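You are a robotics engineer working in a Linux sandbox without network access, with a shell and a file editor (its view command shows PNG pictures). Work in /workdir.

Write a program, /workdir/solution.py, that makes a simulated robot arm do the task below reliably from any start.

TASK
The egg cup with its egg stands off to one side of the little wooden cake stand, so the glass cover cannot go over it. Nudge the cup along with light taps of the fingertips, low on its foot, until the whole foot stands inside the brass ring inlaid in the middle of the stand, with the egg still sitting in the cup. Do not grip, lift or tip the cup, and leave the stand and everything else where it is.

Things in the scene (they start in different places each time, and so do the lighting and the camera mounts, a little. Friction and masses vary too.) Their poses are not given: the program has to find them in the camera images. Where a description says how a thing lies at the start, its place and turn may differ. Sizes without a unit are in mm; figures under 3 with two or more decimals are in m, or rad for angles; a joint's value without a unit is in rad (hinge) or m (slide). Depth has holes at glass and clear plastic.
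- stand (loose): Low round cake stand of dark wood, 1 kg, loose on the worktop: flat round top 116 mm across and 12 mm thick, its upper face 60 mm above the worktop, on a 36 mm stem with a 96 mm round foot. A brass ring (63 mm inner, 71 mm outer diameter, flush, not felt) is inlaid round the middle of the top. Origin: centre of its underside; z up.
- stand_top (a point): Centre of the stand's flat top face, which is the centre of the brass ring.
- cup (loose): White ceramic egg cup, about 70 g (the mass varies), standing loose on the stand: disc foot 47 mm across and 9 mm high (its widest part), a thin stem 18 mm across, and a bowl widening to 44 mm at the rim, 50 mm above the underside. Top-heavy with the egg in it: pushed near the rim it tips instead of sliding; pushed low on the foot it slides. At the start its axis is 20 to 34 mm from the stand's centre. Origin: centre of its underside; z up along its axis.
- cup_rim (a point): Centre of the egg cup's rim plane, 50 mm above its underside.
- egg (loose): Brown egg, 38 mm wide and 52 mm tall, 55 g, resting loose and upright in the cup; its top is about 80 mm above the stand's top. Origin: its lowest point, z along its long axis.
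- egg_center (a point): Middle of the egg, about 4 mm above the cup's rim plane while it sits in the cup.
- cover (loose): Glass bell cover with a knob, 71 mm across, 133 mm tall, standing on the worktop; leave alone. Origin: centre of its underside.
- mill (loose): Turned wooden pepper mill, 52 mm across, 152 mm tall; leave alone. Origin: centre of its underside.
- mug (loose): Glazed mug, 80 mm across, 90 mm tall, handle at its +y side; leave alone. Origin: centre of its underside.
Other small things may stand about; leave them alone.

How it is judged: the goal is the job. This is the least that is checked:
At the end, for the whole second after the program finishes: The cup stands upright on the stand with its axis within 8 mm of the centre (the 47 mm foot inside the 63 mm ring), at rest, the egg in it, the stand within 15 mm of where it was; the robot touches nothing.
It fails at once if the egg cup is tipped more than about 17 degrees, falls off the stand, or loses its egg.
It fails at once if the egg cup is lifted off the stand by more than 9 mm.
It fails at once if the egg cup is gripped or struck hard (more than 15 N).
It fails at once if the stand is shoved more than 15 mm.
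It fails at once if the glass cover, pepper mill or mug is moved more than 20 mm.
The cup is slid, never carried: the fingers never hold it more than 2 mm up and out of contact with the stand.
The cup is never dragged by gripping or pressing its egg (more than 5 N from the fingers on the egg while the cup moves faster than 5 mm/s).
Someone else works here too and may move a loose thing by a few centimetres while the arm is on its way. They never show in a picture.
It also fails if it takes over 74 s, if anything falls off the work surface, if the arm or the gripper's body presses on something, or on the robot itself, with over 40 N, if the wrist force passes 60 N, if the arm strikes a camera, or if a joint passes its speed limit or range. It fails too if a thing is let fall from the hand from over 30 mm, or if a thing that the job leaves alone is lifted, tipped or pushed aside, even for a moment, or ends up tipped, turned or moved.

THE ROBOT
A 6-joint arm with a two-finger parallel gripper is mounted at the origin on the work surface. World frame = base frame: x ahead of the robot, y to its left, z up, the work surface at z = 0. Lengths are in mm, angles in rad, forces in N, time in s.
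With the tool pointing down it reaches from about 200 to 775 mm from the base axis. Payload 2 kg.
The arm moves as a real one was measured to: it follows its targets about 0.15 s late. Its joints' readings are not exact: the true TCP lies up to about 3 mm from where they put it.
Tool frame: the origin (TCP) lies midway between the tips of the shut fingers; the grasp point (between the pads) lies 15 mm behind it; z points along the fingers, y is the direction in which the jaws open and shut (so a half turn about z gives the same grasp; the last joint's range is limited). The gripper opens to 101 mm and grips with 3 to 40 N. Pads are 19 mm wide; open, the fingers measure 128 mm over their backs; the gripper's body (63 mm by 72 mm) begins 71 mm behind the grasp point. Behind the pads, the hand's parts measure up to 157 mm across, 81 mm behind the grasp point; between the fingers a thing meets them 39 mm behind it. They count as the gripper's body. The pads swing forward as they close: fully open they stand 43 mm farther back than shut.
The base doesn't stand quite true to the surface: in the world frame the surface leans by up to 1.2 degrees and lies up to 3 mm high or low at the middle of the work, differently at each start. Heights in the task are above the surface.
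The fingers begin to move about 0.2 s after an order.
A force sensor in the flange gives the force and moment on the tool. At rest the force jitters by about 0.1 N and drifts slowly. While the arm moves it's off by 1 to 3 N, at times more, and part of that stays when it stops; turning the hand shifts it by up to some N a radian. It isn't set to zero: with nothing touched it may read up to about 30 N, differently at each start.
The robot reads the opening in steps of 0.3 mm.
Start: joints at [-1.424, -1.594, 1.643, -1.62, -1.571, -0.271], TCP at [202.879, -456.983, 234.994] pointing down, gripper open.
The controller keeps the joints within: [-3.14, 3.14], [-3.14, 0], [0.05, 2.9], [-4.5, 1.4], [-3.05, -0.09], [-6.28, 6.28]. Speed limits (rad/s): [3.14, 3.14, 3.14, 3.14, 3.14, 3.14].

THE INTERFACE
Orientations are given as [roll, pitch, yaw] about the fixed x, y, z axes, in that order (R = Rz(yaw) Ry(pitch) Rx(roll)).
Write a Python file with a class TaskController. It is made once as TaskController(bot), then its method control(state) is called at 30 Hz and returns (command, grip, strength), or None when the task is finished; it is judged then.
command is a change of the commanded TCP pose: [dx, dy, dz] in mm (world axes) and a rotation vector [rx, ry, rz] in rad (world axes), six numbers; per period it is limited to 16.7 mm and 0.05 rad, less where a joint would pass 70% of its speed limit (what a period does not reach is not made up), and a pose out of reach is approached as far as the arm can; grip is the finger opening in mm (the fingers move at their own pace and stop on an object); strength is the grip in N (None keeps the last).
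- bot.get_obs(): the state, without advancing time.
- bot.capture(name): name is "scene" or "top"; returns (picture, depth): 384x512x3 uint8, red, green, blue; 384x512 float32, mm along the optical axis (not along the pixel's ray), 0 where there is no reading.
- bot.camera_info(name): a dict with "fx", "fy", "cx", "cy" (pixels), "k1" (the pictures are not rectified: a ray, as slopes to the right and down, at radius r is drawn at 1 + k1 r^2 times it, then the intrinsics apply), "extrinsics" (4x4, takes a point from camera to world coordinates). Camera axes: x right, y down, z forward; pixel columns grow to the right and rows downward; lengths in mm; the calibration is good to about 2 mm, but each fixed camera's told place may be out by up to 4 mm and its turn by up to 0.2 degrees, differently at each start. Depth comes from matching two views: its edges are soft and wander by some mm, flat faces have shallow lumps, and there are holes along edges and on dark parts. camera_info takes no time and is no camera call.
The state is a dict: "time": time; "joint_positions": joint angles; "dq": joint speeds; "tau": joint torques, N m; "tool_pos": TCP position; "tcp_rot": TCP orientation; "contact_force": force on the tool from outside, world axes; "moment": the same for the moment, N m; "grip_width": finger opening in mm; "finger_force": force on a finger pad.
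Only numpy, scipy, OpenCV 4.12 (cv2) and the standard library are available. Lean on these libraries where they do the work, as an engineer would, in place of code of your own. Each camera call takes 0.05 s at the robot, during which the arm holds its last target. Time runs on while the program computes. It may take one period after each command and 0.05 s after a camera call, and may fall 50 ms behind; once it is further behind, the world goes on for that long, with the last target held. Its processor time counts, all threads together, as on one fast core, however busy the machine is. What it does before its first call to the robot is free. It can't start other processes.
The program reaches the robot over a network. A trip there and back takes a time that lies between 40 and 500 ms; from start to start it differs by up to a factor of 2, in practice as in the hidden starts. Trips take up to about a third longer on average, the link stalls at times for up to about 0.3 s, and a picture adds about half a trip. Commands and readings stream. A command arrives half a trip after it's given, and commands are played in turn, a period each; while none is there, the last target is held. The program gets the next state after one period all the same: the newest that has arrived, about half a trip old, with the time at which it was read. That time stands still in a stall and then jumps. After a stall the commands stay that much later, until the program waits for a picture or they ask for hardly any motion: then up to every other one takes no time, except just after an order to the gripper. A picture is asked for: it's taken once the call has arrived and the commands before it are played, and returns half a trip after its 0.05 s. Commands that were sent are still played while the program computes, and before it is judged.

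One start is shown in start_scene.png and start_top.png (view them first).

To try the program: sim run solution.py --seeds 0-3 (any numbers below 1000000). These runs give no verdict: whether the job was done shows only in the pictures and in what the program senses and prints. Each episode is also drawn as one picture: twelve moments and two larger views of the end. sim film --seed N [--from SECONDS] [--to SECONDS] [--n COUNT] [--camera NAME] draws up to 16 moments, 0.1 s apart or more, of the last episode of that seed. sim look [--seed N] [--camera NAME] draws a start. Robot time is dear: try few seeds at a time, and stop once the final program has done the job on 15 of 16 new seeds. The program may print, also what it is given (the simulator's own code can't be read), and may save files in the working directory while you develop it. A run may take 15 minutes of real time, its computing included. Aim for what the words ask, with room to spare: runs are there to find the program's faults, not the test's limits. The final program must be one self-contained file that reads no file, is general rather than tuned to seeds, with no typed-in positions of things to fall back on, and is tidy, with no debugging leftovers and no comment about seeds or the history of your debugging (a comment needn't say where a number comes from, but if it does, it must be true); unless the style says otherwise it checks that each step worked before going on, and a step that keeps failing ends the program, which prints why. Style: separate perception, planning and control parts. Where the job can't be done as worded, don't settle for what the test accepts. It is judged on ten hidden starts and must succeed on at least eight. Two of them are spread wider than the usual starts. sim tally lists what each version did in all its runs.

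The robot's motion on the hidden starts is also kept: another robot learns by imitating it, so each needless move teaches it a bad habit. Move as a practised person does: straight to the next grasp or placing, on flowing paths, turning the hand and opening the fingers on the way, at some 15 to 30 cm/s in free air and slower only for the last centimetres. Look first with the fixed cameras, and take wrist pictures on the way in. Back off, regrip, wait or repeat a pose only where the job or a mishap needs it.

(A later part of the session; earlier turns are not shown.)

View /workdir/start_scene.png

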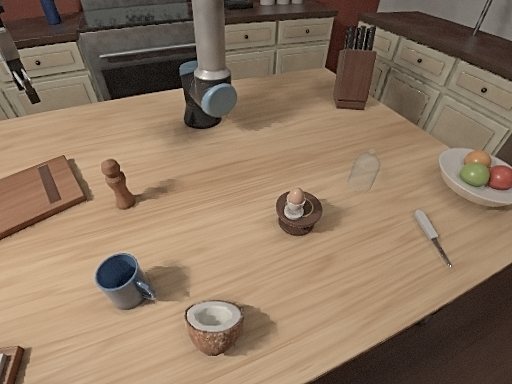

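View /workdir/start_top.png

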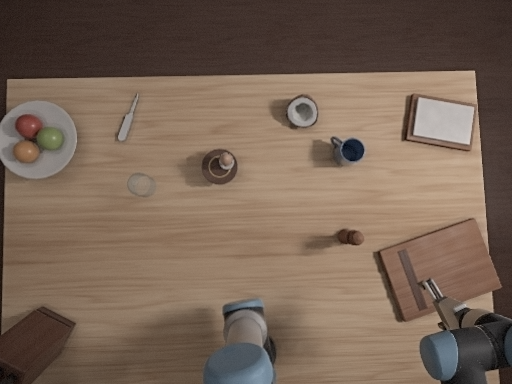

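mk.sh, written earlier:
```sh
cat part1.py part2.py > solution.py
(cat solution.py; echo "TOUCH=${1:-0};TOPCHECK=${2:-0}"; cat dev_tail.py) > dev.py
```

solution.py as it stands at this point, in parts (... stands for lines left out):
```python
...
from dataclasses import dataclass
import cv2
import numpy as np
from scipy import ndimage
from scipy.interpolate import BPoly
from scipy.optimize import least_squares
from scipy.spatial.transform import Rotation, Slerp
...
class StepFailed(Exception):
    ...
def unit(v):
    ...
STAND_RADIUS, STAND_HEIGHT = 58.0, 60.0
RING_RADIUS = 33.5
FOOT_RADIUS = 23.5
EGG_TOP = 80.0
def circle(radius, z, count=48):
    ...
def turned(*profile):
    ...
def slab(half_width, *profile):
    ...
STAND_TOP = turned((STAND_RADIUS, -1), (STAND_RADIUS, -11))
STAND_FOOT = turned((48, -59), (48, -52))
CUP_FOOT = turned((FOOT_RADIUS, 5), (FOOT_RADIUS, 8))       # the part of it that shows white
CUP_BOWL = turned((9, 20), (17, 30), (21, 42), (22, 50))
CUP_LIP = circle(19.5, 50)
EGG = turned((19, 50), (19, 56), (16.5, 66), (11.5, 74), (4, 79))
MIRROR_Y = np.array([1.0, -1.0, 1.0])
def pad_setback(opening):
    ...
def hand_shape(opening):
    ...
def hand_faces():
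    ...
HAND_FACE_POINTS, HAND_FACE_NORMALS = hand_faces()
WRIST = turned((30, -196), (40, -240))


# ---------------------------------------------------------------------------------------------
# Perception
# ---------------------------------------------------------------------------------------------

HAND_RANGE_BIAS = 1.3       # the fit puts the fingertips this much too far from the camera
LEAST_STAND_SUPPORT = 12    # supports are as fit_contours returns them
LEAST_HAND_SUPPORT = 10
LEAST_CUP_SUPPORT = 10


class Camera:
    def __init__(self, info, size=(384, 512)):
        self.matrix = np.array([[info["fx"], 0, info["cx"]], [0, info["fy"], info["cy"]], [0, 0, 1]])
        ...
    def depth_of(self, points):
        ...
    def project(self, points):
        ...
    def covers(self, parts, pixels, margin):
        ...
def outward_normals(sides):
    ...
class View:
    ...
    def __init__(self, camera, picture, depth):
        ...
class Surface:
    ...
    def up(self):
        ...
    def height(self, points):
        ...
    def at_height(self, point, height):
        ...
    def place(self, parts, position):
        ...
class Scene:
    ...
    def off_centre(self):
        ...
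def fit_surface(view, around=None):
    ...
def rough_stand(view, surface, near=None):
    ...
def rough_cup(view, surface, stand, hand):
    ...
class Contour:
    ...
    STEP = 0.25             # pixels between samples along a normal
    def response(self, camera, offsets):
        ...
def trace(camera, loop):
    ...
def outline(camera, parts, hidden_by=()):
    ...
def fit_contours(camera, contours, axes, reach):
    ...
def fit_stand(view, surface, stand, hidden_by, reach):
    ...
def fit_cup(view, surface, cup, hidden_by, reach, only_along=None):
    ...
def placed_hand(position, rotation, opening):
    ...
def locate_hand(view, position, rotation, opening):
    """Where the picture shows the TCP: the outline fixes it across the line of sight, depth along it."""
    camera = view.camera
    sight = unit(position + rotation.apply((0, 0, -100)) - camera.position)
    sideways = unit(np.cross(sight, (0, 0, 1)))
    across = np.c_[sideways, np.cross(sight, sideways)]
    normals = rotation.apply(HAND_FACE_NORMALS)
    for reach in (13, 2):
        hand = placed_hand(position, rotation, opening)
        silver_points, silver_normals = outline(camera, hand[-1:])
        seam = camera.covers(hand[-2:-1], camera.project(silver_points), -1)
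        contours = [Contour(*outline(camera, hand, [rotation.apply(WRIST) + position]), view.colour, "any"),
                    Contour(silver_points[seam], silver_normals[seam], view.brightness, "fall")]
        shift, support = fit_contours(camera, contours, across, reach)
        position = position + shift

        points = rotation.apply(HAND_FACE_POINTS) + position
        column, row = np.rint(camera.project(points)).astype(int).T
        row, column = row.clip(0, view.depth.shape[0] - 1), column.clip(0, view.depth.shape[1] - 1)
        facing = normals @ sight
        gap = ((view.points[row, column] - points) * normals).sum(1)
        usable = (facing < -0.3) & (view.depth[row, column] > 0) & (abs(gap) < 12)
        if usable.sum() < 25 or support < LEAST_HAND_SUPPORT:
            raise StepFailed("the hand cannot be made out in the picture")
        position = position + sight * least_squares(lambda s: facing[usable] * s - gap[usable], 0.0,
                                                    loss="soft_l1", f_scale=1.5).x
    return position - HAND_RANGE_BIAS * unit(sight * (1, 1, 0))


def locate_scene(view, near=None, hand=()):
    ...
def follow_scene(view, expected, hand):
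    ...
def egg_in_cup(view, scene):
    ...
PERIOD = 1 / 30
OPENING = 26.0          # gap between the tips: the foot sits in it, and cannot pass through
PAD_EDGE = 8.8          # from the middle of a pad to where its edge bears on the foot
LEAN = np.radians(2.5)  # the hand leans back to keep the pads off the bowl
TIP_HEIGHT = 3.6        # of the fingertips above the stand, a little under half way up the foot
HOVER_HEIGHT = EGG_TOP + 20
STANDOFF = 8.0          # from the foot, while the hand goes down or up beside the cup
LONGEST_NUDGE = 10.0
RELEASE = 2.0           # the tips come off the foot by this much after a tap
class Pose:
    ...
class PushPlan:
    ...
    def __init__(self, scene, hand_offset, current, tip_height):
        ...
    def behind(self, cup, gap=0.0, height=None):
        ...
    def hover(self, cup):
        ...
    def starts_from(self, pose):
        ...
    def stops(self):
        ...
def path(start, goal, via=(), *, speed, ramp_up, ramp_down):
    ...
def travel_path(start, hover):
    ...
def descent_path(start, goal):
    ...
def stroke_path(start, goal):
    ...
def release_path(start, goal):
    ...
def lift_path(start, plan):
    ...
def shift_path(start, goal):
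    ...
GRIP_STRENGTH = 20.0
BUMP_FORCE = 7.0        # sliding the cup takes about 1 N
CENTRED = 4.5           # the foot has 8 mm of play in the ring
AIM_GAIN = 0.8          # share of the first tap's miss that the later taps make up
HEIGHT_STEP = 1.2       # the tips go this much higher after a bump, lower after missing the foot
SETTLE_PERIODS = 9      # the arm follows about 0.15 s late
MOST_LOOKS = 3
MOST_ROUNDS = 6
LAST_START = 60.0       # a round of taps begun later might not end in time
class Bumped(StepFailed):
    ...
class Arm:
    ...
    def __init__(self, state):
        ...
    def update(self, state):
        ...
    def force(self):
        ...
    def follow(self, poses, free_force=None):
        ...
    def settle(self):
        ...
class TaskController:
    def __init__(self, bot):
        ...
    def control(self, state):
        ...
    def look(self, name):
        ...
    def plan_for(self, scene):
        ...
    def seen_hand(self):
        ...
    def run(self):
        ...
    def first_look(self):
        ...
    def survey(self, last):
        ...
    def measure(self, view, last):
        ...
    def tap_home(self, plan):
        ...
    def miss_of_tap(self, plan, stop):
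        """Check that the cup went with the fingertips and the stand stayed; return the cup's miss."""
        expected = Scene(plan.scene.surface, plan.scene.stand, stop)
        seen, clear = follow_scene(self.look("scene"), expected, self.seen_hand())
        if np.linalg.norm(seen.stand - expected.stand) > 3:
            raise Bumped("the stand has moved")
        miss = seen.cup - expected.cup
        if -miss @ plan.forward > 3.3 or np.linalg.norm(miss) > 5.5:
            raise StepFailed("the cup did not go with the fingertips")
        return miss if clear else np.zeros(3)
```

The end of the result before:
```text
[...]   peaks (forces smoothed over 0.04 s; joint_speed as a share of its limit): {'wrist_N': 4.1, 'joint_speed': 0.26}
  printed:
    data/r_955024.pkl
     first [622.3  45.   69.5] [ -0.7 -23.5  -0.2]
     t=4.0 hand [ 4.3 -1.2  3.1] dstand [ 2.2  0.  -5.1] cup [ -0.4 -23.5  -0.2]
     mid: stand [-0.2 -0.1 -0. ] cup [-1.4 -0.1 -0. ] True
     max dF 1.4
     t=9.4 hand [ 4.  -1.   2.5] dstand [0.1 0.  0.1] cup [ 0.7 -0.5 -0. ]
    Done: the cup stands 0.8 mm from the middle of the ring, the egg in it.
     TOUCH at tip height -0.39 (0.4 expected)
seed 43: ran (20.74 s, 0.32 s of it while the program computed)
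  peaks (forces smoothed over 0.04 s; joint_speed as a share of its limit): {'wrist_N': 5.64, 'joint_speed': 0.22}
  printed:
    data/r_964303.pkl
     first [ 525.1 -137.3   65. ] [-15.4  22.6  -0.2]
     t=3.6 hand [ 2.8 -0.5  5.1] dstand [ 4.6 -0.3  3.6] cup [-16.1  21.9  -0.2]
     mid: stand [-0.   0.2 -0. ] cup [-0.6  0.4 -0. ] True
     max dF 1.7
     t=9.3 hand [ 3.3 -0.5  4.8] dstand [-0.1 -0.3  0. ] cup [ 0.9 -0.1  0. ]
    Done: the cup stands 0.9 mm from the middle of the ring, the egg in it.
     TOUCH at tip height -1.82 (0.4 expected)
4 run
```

```bash
cd /workdir; python3 - <<'E'
def rep(a,b):
    global s
    assert a in s,a
    s=s.replace(a,b)
s=open('part1.py').read()
rep("HAND_RANGE_BIAS = 1.3       # the fit puts the fingertips this much too far from the camera\n","HAND_RANGE_BIAS = 1.3       # the fit puts the fingertips this much too far from the camera\nHAND_HEIGHT_BIAS = 0.5      # and this much too low\n")
rep("unit(sight * (1, 1, 0))\n","unit(sight * (1, 1, 0)) + (0, 0, HAND_HEIGHT_BIAS)\n")
open('part1.py','w').write(s)
s=open('part2.py').read()
rep("        if -miss @ plan.forward > 3.3 or np.linalg.norm(miss) > 5.5:","        fell_short = -miss @ plan.forward > (3.3 if clear else 4.5)\n        if fell_short or np.linalg.norm(miss) > 5.5:")
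open('part2.py','w').write(s)
E
sh mk.sh; python3 -m pyflakes solution.py 2>&1 | head -3; awk 'length>115' solution.py; sed -n '/^# Planning/,$p' solution.py; head -12 solution.py; sim run solution.py --seeds 100-107
```

```text
# Planning
# ---------------------------------------------------------------------------------------------

PERIOD = 1 / 30
OPENING = 26.0          # gap between the tips: the foot sits in it, and cannot pass through
PAD_EDGE = 8.8          # from the middle of a pad to where its edge bears on the foot
LEAN = np.radians(2.5)  # the hand leans back to keep the pads off the bowl
TIP_HEIGHT = 3.6        # of the fingertips above the stand, a little under half way up the foot
HOVER_HEIGHT = EGG_TOP + 20
STANDOFF = 8.0          # from the foot, while the hand goes down or up beside the cup
LONGEST_NUDGE = 10.0
RELEASE = 2.0           # the tips come off the foot by this much after a tap


@dataclass
class Pose:
    position: np.ndarray
    rotation: Rotation


class PushPlan:
    """TCP poses, in the arm's own coordinates, for pushing the cup straight to the stand's middle."""

    def __init__(self, scene, hand_offset, current, tip_height):
        self.scene, self.hand_offset, self.tip_height = scene, hand_offset, tip_height
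        self.up = scene.surface.up
        self.forward = unit(scene.stand - scene.cup)
        along = np.sin(LEAN) * self.forward - np.cos(LEAN) * self.up
        jaws = np.cross(self.up, self.forward)
        if jaws @ current.rotation.apply((0, 1, 0)) < 0:
            jaws = -jaws
        self.rotation = Rotation.from_matrix(np.c_[np.cross(jaws, along), jaws, along])

    def behind(self, cup, gap=0.0, height=None):
        """The tips `gap` short of cradling the foot of a cup that stands at `cup`."""
        seat = PAD_EDGE + np.sqrt(FOOT_RADIUS ** 2 - (OPENING / 2) ** 2)
        tips = cup - (seat + gap) * self.forward + (self.tip_height if height is None else height) * self.up
        tcp = tips + self.rotation.apply((0, 0, pad_setback(OPENING)))
        return Pose(tcp - self.hand_offset, self.rotation)

    def hover(self, cup):
        return self.behind(cup, STANDOFF, HOVER_HEIGHT)

    def starts_from(self, pose):
        """Whether the hand can go straight down to the cup from this pose."""
        hover = self.hover(self.scene.cup)
        return (np.linalg.norm((hover.position - pose.position)[:2]) < 20
                and (hover.rotation * pose.rotation.inv()).magnitude() < 0.4)

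    def stops(self):
        """Where the cup is to stand after each tap."""
        count = int(np.ceil(self.scene.off_centre / LONGEST_NUDGE))
        return np.linspace(self.scene.cup, self.scene.stand, count + 1)[1:]


def path(start, goal, via=(), *, speed, ramp_up, ramp_down):
    """Poses a period apart on a Bezier curve, with smooth ramps up to `speed` and down again."""
    corners = np.array([start.position, *via, goal.position])
    curve = BPoly(corners[:, None], [0, 1])(np.linspace(0, 1, 100))
    arc = np.r_[0, np.cumsum(np.linalg.norm(np.diff(curve, axis=0), axis=1) + 1e-9)]
    turn = (goal.rotation * start.rotation.inv()).magnitude()
    cruise = max(arc[-1] / speed, turn / 1.2)
    count = int(np.ceil(max(cruise + (ramp_up + ramp_down) / 2, ramp_up + ramp_down) / PERIOD))
    time = (np.arange(count) + 0.5) * PERIOD
    rate = np.sin(np.pi / 2 * np.minimum(1, np.minimum(time / ramp_up, time[::-1] / ramp_down))) ** 2
    progress = np.minimum(1, np.cumsum(rate) / rate.sum())
    positions = np.stack([np.interp(progress * arc[-1], arc, axis) for axis in curve.T], 1)
    rotations = Slerp([0, 1], Rotation.concatenate([start.rotation, goal.rotation]))(progress)
    return [Pose(*pose) for pose in zip(positions, rotations)]


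def travel_path(start, hover):
    """Across at the starting height, above everything on the worktop, curving down at the end."""
    above = np.r_[hover.position[:2], max(start.position[2], hover.position[2])]
    return path(start, hover, [(start.position + 2 * above) / 3, above], speed=290, ramp_up=0.5, ramp_down=0.7)


def descent_path(start, goal):
    """Any sideways correction first, then straight down past the egg, slowly at the end."""
    above = np.r_[goal.position[:2], start.position[2]]
    return path(start, goal, [above, above], speed=150, ramp_up=0.3, ramp_down=0.8)


def stroke_path(start, goal):
    return path(start, goal, speed=35, ramp_up=0.15, ramp_down=0.2)


def release_path(start, goal):
    return path(start, goal, speed=35, ramp_up=0.1, ramp_down=0.1)


def lift_path(start, plan):
    """Back from the foot and up past the egg in one curve."""
    back = -(STANDOFF + 2) * plan.forward
    rise = max(20, (plan.hover(plan.scene.cup).position - start.position) @ plan.up) * plan.up
    via = start.position + np.array([0.8 * back + 0.05 * rise, back + 0.2 * rise])
    return path(start, Pose(start.position + back + rise, start.rotation), via,
                speed=200, ramp_up=0.5, ramp_down=0.5)


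def shift_path(start, goal):
    """A short move above the egg."""
    return path(start, goal, speed=200, ramp_up=0.3, ramp_down=0.4)


# ---------------------------------------------------------------------------------------------
# Control
# ---------------------------------------------------------------------------------------------

GRIP_STRENGTH = 20.0
BUMP_FORCE = 7.0        # sliding the cup takes about 1 N
CENTRED = 4.5           # the foot has 8 mm of play in the ring
AIM_GAIN = 0.8          # share of the first tap's miss that the later taps make up
HEIGHT_STEP = 1.2       # the tips go this much higher after a bump, lower after missing the foot
SETTLE_PERIODS = 9      # the arm follows about 0.15 s late
MOST_LOOKS = 3
MOST_ROUNDS = 6
LAST_START = 60.0       # a round of taps begun later might not end in time


class Bumped(StepFailed):
    """The fingers met the stand, or something else that is not the cup's foot."""


class Arm:
    """Turns poses into commands, keeping count of the commanded pose, and watches the force."""

    def __init__(self, state):
        self.pose = Pose(np.array(state["tool_pos"], float), Rotation.from_euler("xyz", state["tcp_rot"]))
        self.forces = []
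        self.update(state)

    def update(self, state):
        self.state = state
        self.forces = self.forces[-2:] + [np.array(state["contact_force"], float)]

    @property
    def force(self):
        return np.median(self.forces, axis=0)

    def follow(self, poses, free_force=None):
        """Play the poses; given the force read in free air, stop at a bump."""
        for pose in poses:
            if free_force is not None and np.linalg.norm(self.force - free_force) > BUMP_FORCE:
                raise Bumped("the fingers met something firmer than the cup")
            turn = (pose.rotation * self.pose.rotation.inv()).as_rotvec()
            command = np.r_[pose.position - self.pose.position, turn]
            self.pose = pose
            yield command, OPENING, GRIP_STRENGTH

    def settle(self):
        yield from self.follow([self.pose] * SETTLE_PERIODS)


class TaskController:
    def __init__(self, bot):
        self.bot = bot
        self.cameras = {name: Camera(bot.camera_info(name)) for name in ("top", "scene")}
        self.arm = Arm(bot.get_obs())
        self.hand_offset = np.zeros(3)      # the TCP as the scene camera sees it, less as the arm has it
        self.tip_height = TIP_HEIGHT
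        self.steps = self.run()

    def control(self, state):
        self.arm.update(state)
        try:
            return next(self.steps, None)
        except StepFailed as failure:
            print(f"Stopped: {failure}.")
            return None

    def look(self, name):
        return View(self.cameras[name], *self.bot.capture(name))

    def plan_for(self, scene):
        return PushPlan(scene, self.hand_offset, self.arm.pose, self.tip_height)

    def seen_hand(self):
        pose = self.arm.pose
        return placed_hand(pose.position + self.hand_offset, pose.rotation, OPENING)

    def run(self):
        arm = self.arm
        scene = self.first_look()
        yield from arm.follow(travel_path(arm.pose, self.plan_for(scene).hover(scene.cup)))
        scene = yield from self.survey(scene)
        rounds = 0
        while scene.off_centre > CENTRED:
            rounds += 1
            if rounds > MOST_ROUNDS or arm.state["time"] > LAST_START:
                raise StepFailed(f"out of tries or time, with the cup {scene.off_centre:.1f} mm off centre")
            plan = self.plan_for(scene)
            if plan.starts_from(arm.pose):
                try:
                    yield from self.tap_home(plan)
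                except StepFailed as failure:
                    print(f"Lifting the hand to look again: {failure}.")
                    self.tip_height += HEIGHT_STEP if isinstance(failure, Bumped) else -HEIGHT_STEP
                yield from arm.follow(lift_path(arm.pose, plan))
            else:
                yield from arm.follow(shift_path(arm.pose, plan.hover(scene.cup)))
            scene = yield from self.survey(scene)
        print(f"Done: the cup stands {scene.off_centre:.1f} mm from the middle of the ring, the egg in it.")

    def first_look(self):
        try:
            return locate_scene(self.look("top"))
        except StepFailed:
            return locate_scene(self.look("scene"))

    def survey(self, last):
        """With the hand above the egg, find hand, stand and cup; if that fails, look from higher up."""
        arm = self.arm
        for attempt in range(1, MOST_LOOKS + 1):
            yield from arm.settle()
            try:
                return self.measure(self.look("scene"), last)
            except StepFailed as failure:
                if attempt == MOST_LOOKS:
                    raise
                print(f"Looking again: {failure}.")
            yield from arm.follow(shift_path(arm.pose, Pose(arm.pose.position + (0, 0, 25), arm.pose.rotation)))

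    def measure(self, view, last):
        state, pose = self.bot.get_obs(), self.arm.pose
        if np.linalg.norm(state["tool_pos"] - pose.position) > 3 or abs(state["grip_width"] - OPENING) > 2:
            raise StepFailed("the hand has not reached its pose above the stand")
        self.hand_offset = locate_hand(view, pose.position, pose.rotation, OPENING) - pose.position
        scene = locate_scene(view, last.stand, self.seen_hand())
        if not egg_in_cup(view, scene):
            raise StepFailed("no egg is to be seen in the cup")
        return scene

    def tap_home(self, plan):
        """Go down behind the foot and tap it along to the middle."""
        arm, free_force = self.arm, self.arm.force
        yield from arm.follow(descent_path(arm.pose, plan.behind(plan.scene.cup, STANDOFF)), free_force)
        stops = plan.stops()
        for number, stop in enumerate(stops, 1):
            yield from arm.follow(stroke_path(arm.pose, plan.behind(stop)), free_force)
            if number < len(stops):
                yield from arm.follow(release_path(arm.pose, plan.behind(stop, RELEASE)), free_force)
                if number == 1:
                    plan.hand_offset = plan.hand_offset + AIM_GAIN * self.miss_of_tap(plan, stop)

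    def miss_of_tap(self, plan, stop):
        """Check that the cup went with the fingertips and the stand stayed; return the cup's miss."""
        expected = Scene(plan.scene.surface, plan.scene.stand, stop)
        seen, clear = follow_scene(self.look("scene"), expected, self.seen_hand())
        if np.linalg.norm(seen.stand - expected.stand) > 3:
            raise Bumped("the stand has moved")
        miss = seen.cup - expected.cup
        fell_short = -miss @ plan.forward > (3.3 if clear else 4.5)
        if fell_short or np.linalg.norm(miss) > 5.5:
            raise StepFailed("the cup did not go with the fingertips")
        return miss if clear else np.zeros(3)
"""Nudge an egg cup into the brass ring of a cake stand with light taps of the fingertips.

The hand stands nearly upright with its fingers a little apart, so that the two tips cradle the
cup's foot from behind and it cannot slip off sideways. The foot is only 9 mm high, about as much
as the cameras' and the arm's errors together; so the hand is found in the same picture as the
stand and the cup, and the taps are aimed by the difference.

Lengths are in mm, angles in rad, forces in N, times in s.
"""
from dataclasses import dataclass

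import cv2
seed 100: ran (11.57 s, 0.19 s of it while the program computed)
  peaks (forces smoothed over 0.04 s; joint_speed as a share of its limit): {'wrist_N': 1.31, 'joint_speed': 0.38}
  printed:
    Done: the cup stands 2.3 mm from the middle of the ring, the egg in it.
seed 101: ran (11.42 s, 0.2 s of it while the program computed)
  peaks (forces smoothed over 0.04 s; joint_speed as a share of its limit): {'wrist_N': 1.25, 'joint_speed': 0.3}
  printed:
    Done: the cup stands 0.3 mm from the middle of the ring, the egg in it.
seed 102: ran (10.54 s, 0.2 s of it while the program computed)
  peaks (forces smoothed over 0.04 s; joint_speed as a share of its limit): {'wrist_N': 0.93, 'joint_speed': 0.28}
  printed:
    Done: the cup stands 0.2 mm from the middle of the ring, the egg in it.
seed 103: ran (10.83 s, 0.19 s of it while the program computed)
  peaks (forces smoothed over 0.04 s; joint_speed as a share of its limit): {'wrist_N': 1.69, 'joint_speed': 0.24}
  printed:
    Done: the cup stands 0.9 mm from the middle of the ring, the egg in it.
seed 104: ran (11.79 s, 0.19 s of it while the program computed)
  peaks (forces smoothed over 0.04 s; joint_speed as a share of its limit): {'wrist_N': 0.92, 'joint_speed': 0.2}
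  printed:
    Done: the cup stands 1.4 mm from the middle of the ring, the egg in it.
seed 105: ran (11.48 s, 0.15 s of it while the program computed)
  peaks (forces smoothed over 0.04 s; joint_speed as a share of its limit): {'wrist_N': 1.24, 'joint_speed': 0.4}
  printed:
    Done: the cup stands 0.5 mm from the middle of the ring, the egg in it.
seed 106: ran (11.62 s, 0.2 s of it while the program computed)
  peaks (forces smoothed over 0.04 s; joint_speed as a share of its limit): {'wrist_N': 1.31, 'joint_speed': 0.37}
  printed:
    Done: the cup stands 0.4 mm from the middle of the ring, the egg in it.
seed 107: ran (10.9 s, 0.23 s of it while the program computed)
  peaks (forces smoothed over 0.04 s; joint_speed as a share of its limit): {'wrist_N': 0.96, 'joint_speed': 0.4}
  printed:
    Done: the cup stands 0.8 mm from the middle of the ring, the egg in it.
seed 100 drawn, picture: /workdir/pics/film_40_100.png
seed 101 drawn, picture: /workdir/pics/film_40_101.png
seed 102 drawn, picture: /workdir/pics/film_40_102.png
seed 103 drawn, picture: /workdir/pics/film_40_103.png
seed 104 drawn, picture: /workdir/pics/film_40_104.png
seed 105 drawn, picture: /workdir/pics/film_40_105.png
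seed 106 drawn, picture: /workdir/pics/film_40_106.png
seed 107 drawn, picture: /workdir/pics/film_40_107.png
8 run
```

```bash
cd /workdir; sim run solution.py --seeds 108-115 | grep -v drawn; python3 - <<'E'
import cv2,glob,numpy as np
F=[sorted(glob.glob(f'pics/film_*_{s}.png'))[-1] for s in range(100,116)]
o=[]
for f in F:
    im=cv2.imread(f)[675:,600:]
    o.append(cv2.resize(im[150:350,170:450],None,fx=1.75,fy=1.75,interpolation=cv2.INTER_CUBIC))
cv2.imwrite('v.png',np.vstack([np.hstack(o[i:i+4]) for i in range(0,16,4)]))
E
sim film --seed 100 --from 5.5 --to 9.7 --n 16 --camera scene; sim tally | tail -20
```

View /workdir/v.png

```text
seed 108: ran (10.92 s, 0.2 s of it while the program computed)
  peaks (forces smoothed over 0.04 s; joint_speed as a share of its limit): {'wrist_N': 1.44, 'joint_speed': 0.34}
  printed:
    Done: the cup stands 0.3 mm from the middle of the ring, the egg in it.
seed 109: ran (10.73 s, 0.19 s of it while the program computed)
  peaks (forces smoothed over 0.04 s; joint_speed as a share of its limit): {'wrist_N': 0.91, 'joint_speed': 0.22}
  printed:
    Done: the cup stands 1.0 mm from the middle of the ring, the egg in it.
seed 110: ran (10.9 s, 0.22 s of it while the program computed)
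  peaks (forces smoothed over 0.04 s; joint_speed as a share of its limit): {'wrist_N': 0.93, 'joint_speed': 0.23}
  printed:
    Done: the cup stands 0.7 mm from the middle of the ring, the egg in it.
seed 111: ran (11.62 s, 0.21 s of it while the program computed)
  peaks (forces smoothed over 0.04 s; joint_speed as a share of its limit): {'wrist_N': 0.94, 'joint_speed': 0.21}
  printed:
    Done: the cup stands 0.7 mm from the middle of the ring, the egg in it.
seed 112: ran (11.17 s, 0.2 s of it while the program computed)
  peaks (forces smoothed over 0.04 s; joint_speed as a share of its limit): {'wrist_N': 1.25, 'joint_speed': 0.44}
  printed:
    Done: the cup stands 0.8 mm from the middle of the ring, the egg in it.
seed 113: ran (10.48 s, 0.17 s of it while the program computed)
  peaks (forces smoothed over 0.04 s; joint_speed as a share of its limit): {'wrist_N': 1.59, 'joint_speed': 0.19}
  printed:
    Done: the cup stands 0.6 mm from the middle of the ring, the egg in it.
seed 114: ran (11.5 s, 0.2 s of it while the program computed)
  peaks (forces smoothed over 0.04 s; joint_speed as a share of its limit): {'wrist_N': 1.04, 'joint_speed': 0.2}
  printed:
    Done: the cup stands 0.6 mm from the middle of the ring, the egg in it.
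seed 115: ran (10.57 s, 0.22 s of it while the program computed)
  peaks (forces smoothed over 0.04 s; joint_speed as a share of its limit): {'wrist_N': 1.84, 'joint_speed': 0.25}
  printed:
    Done: the cup stands 0.9 mm from the middle of the ring, the egg in it.
8 run
picture: /workdir/pics/part_0_100.png
version 1, grab.py: 6 runs, on seeds 0-5; peak wrist force 0 N, highest fall 0 mm, largest shift of a thing to be left alone 0 mm
version 2, close.py: 1 runs, on seeds 0; peak wrist force 60 N, highest fall 0 mm, largest shift of a thing to be left alone 0 mm
version 3, close.py: 1 runs, on seeds 0; peak wrist force 10 N, highest fall 0 mm, largest shift of a thing to be left alone 0 mm
version 4, dev.py: 2 runs, on seeds 0-1; peak wrist force 5 N, highest fall 0 mm, largest shift of a thing to be left alone 0 mm
version 5, dev.py: 6 runs, on seeds 2-7; peak wrist force 7 N, highest fall 0 mm, largest shift of a thing to be left alone 0 mm
version 6, dev.py: 6 runs, on seeds 10-15; peak wrist force 3 N, highest fall 0 mm, largest shift of a thing to be left alone 0 mm
version 7, fa.py: 1 runs, on seeds 20; peak wrist force 2 N, highest fall 0 mm, largest shift of a thing to be left alone 0 mm
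version 8, fb.py: 1 runs, on seeds 21; peak wrist force 1 N, highest fall 0 mm, largest shift of a thing to be left alone 0 mm
version 9, fb2.py: 1 runs, on seeds 21; peak wrist force 1 N, highest fall 0 mm, largest shift of a thing to be left alone 0 mm
version 10, dev.py: 3 runs, on seeds 30-32; peak wrist force 1 N, highest fall 0 mm, largest shift of a thing to be left alone 0 mm
version 11, dev.py: 4 runs, on seeds 40-43; peak wrist force 6 N, highest fall 0 mm, largest shift of a thing to be left alone 0 mm
version 12, solution.py as it stands: 16 runs, on seeds 100-115; peak wrist force 2 N, highest fall 0 mm, largest shift of a thing to be left alone 0 mm
```

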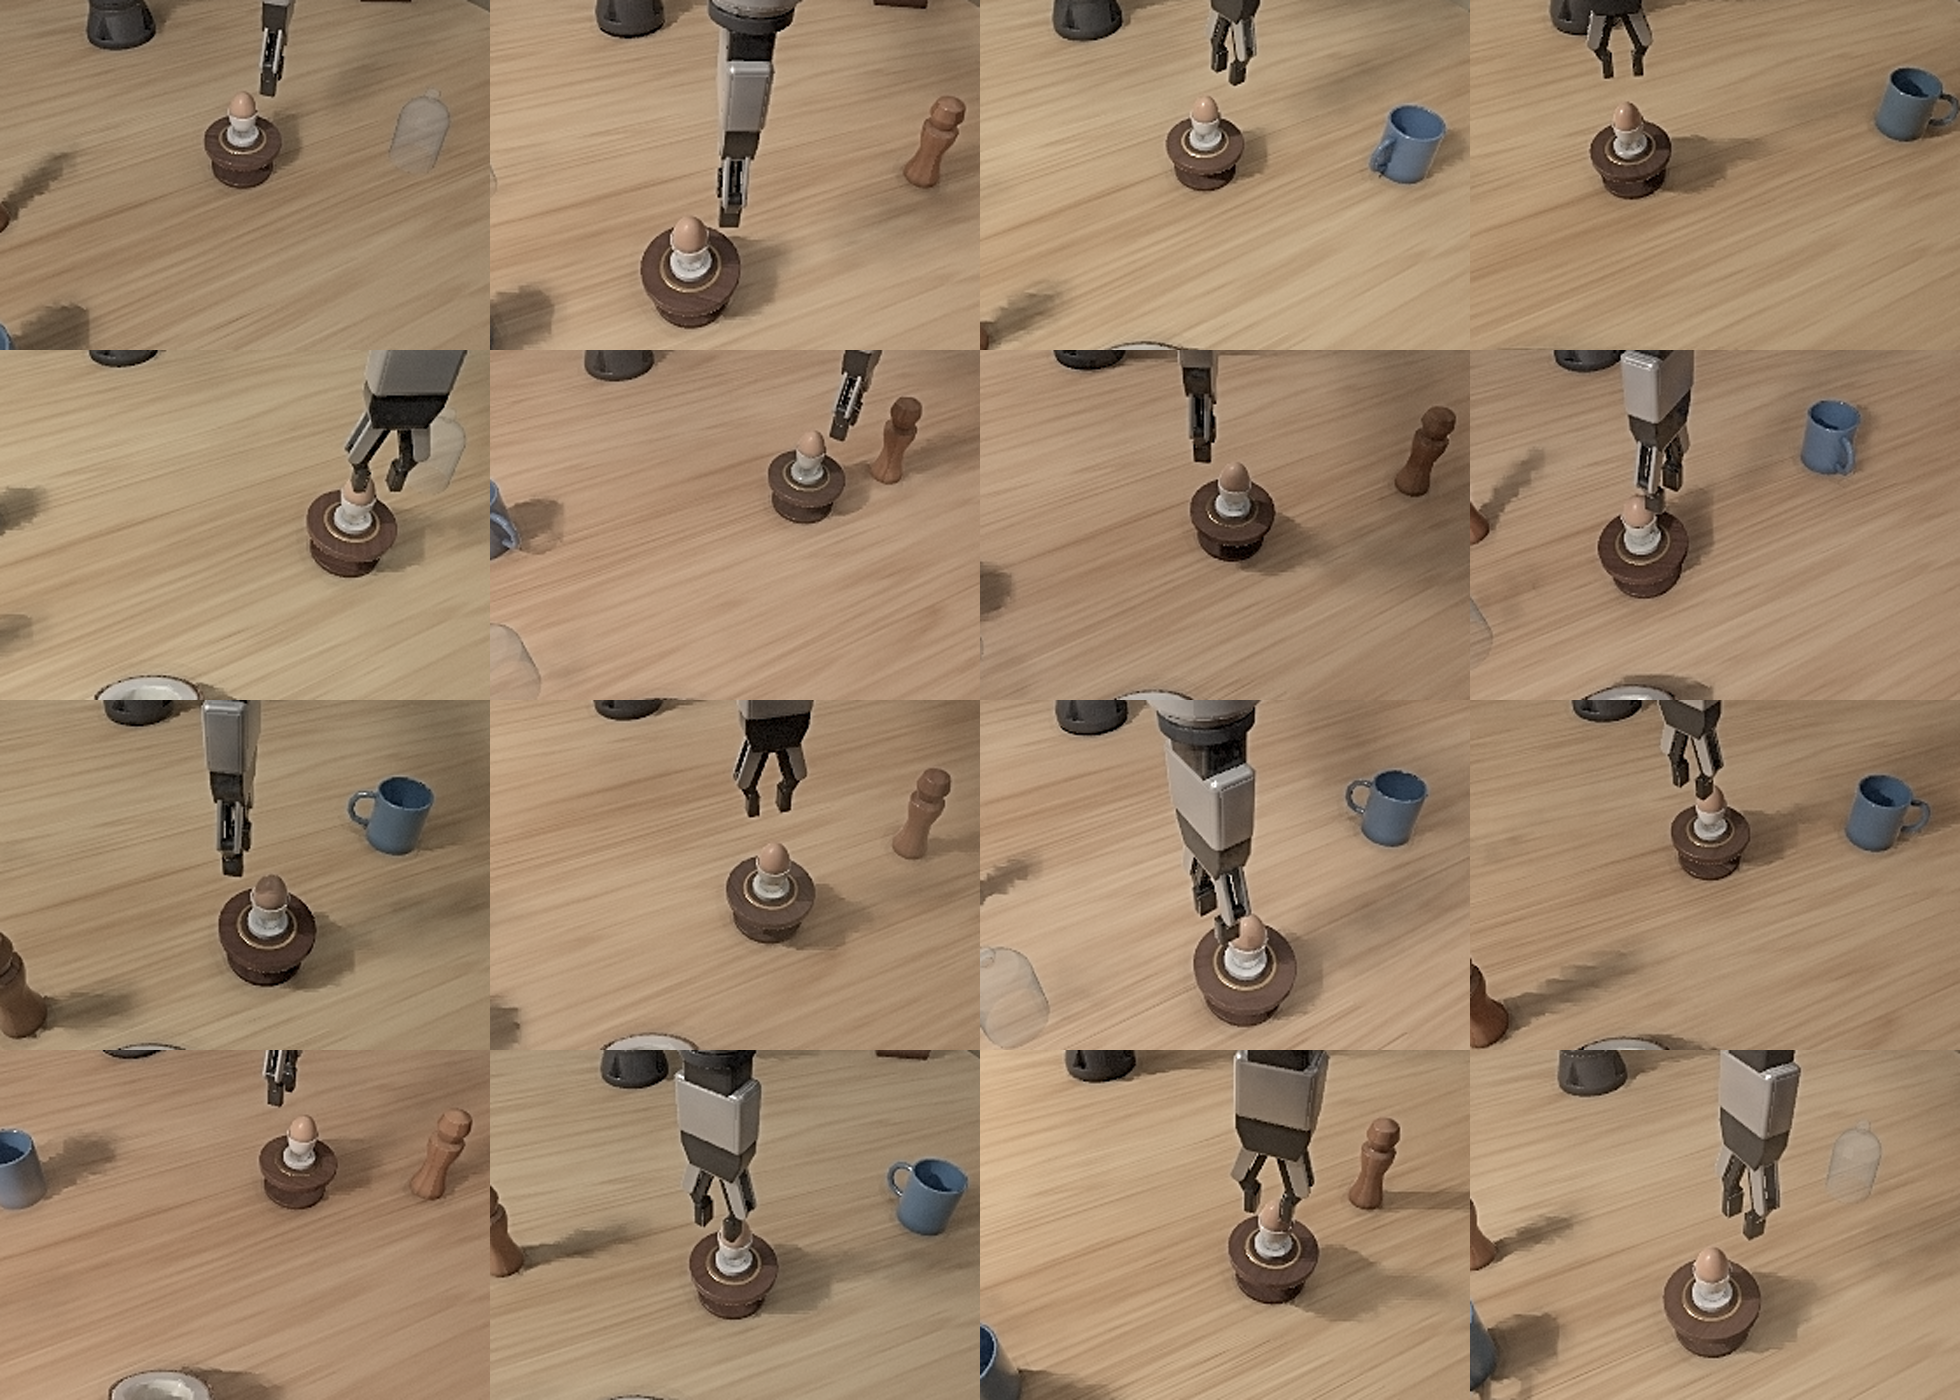

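View /workdir/pics/part_0_100.png

```bash
cd /workdir; mkdir -p dev && mv an*.py t[0-9]*.py view.py kin.py grab.py close.py devlib.txt dev.py dev_tail.py fa.py fb*.py s_tmp.py part?.py mk.sh v*.png data dev/; ls; grep -niE "seed|pickle|open\(|debug" solution.py; wc -l solution.py
```

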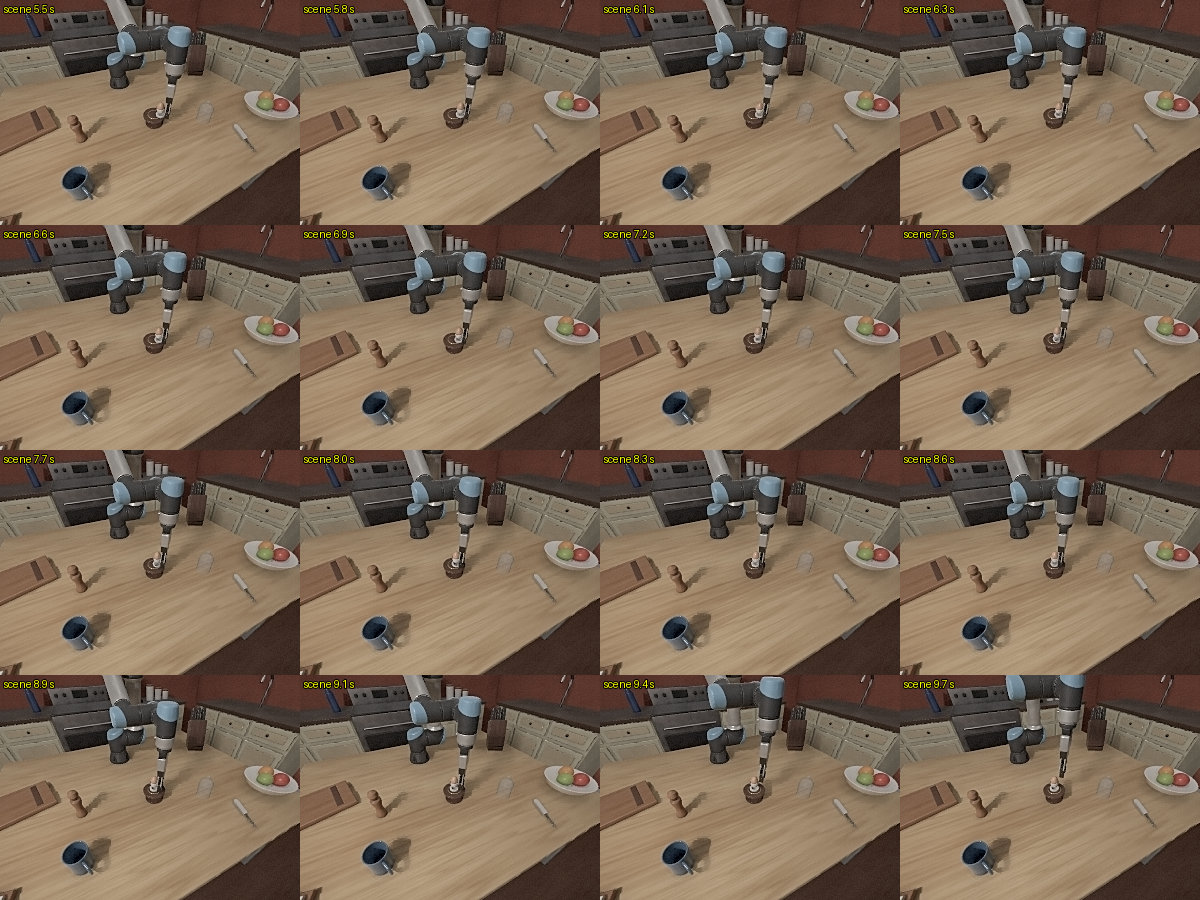

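```text
dev
pics
solution.py
start_scene.png
start_top.png
675 solution.py
```

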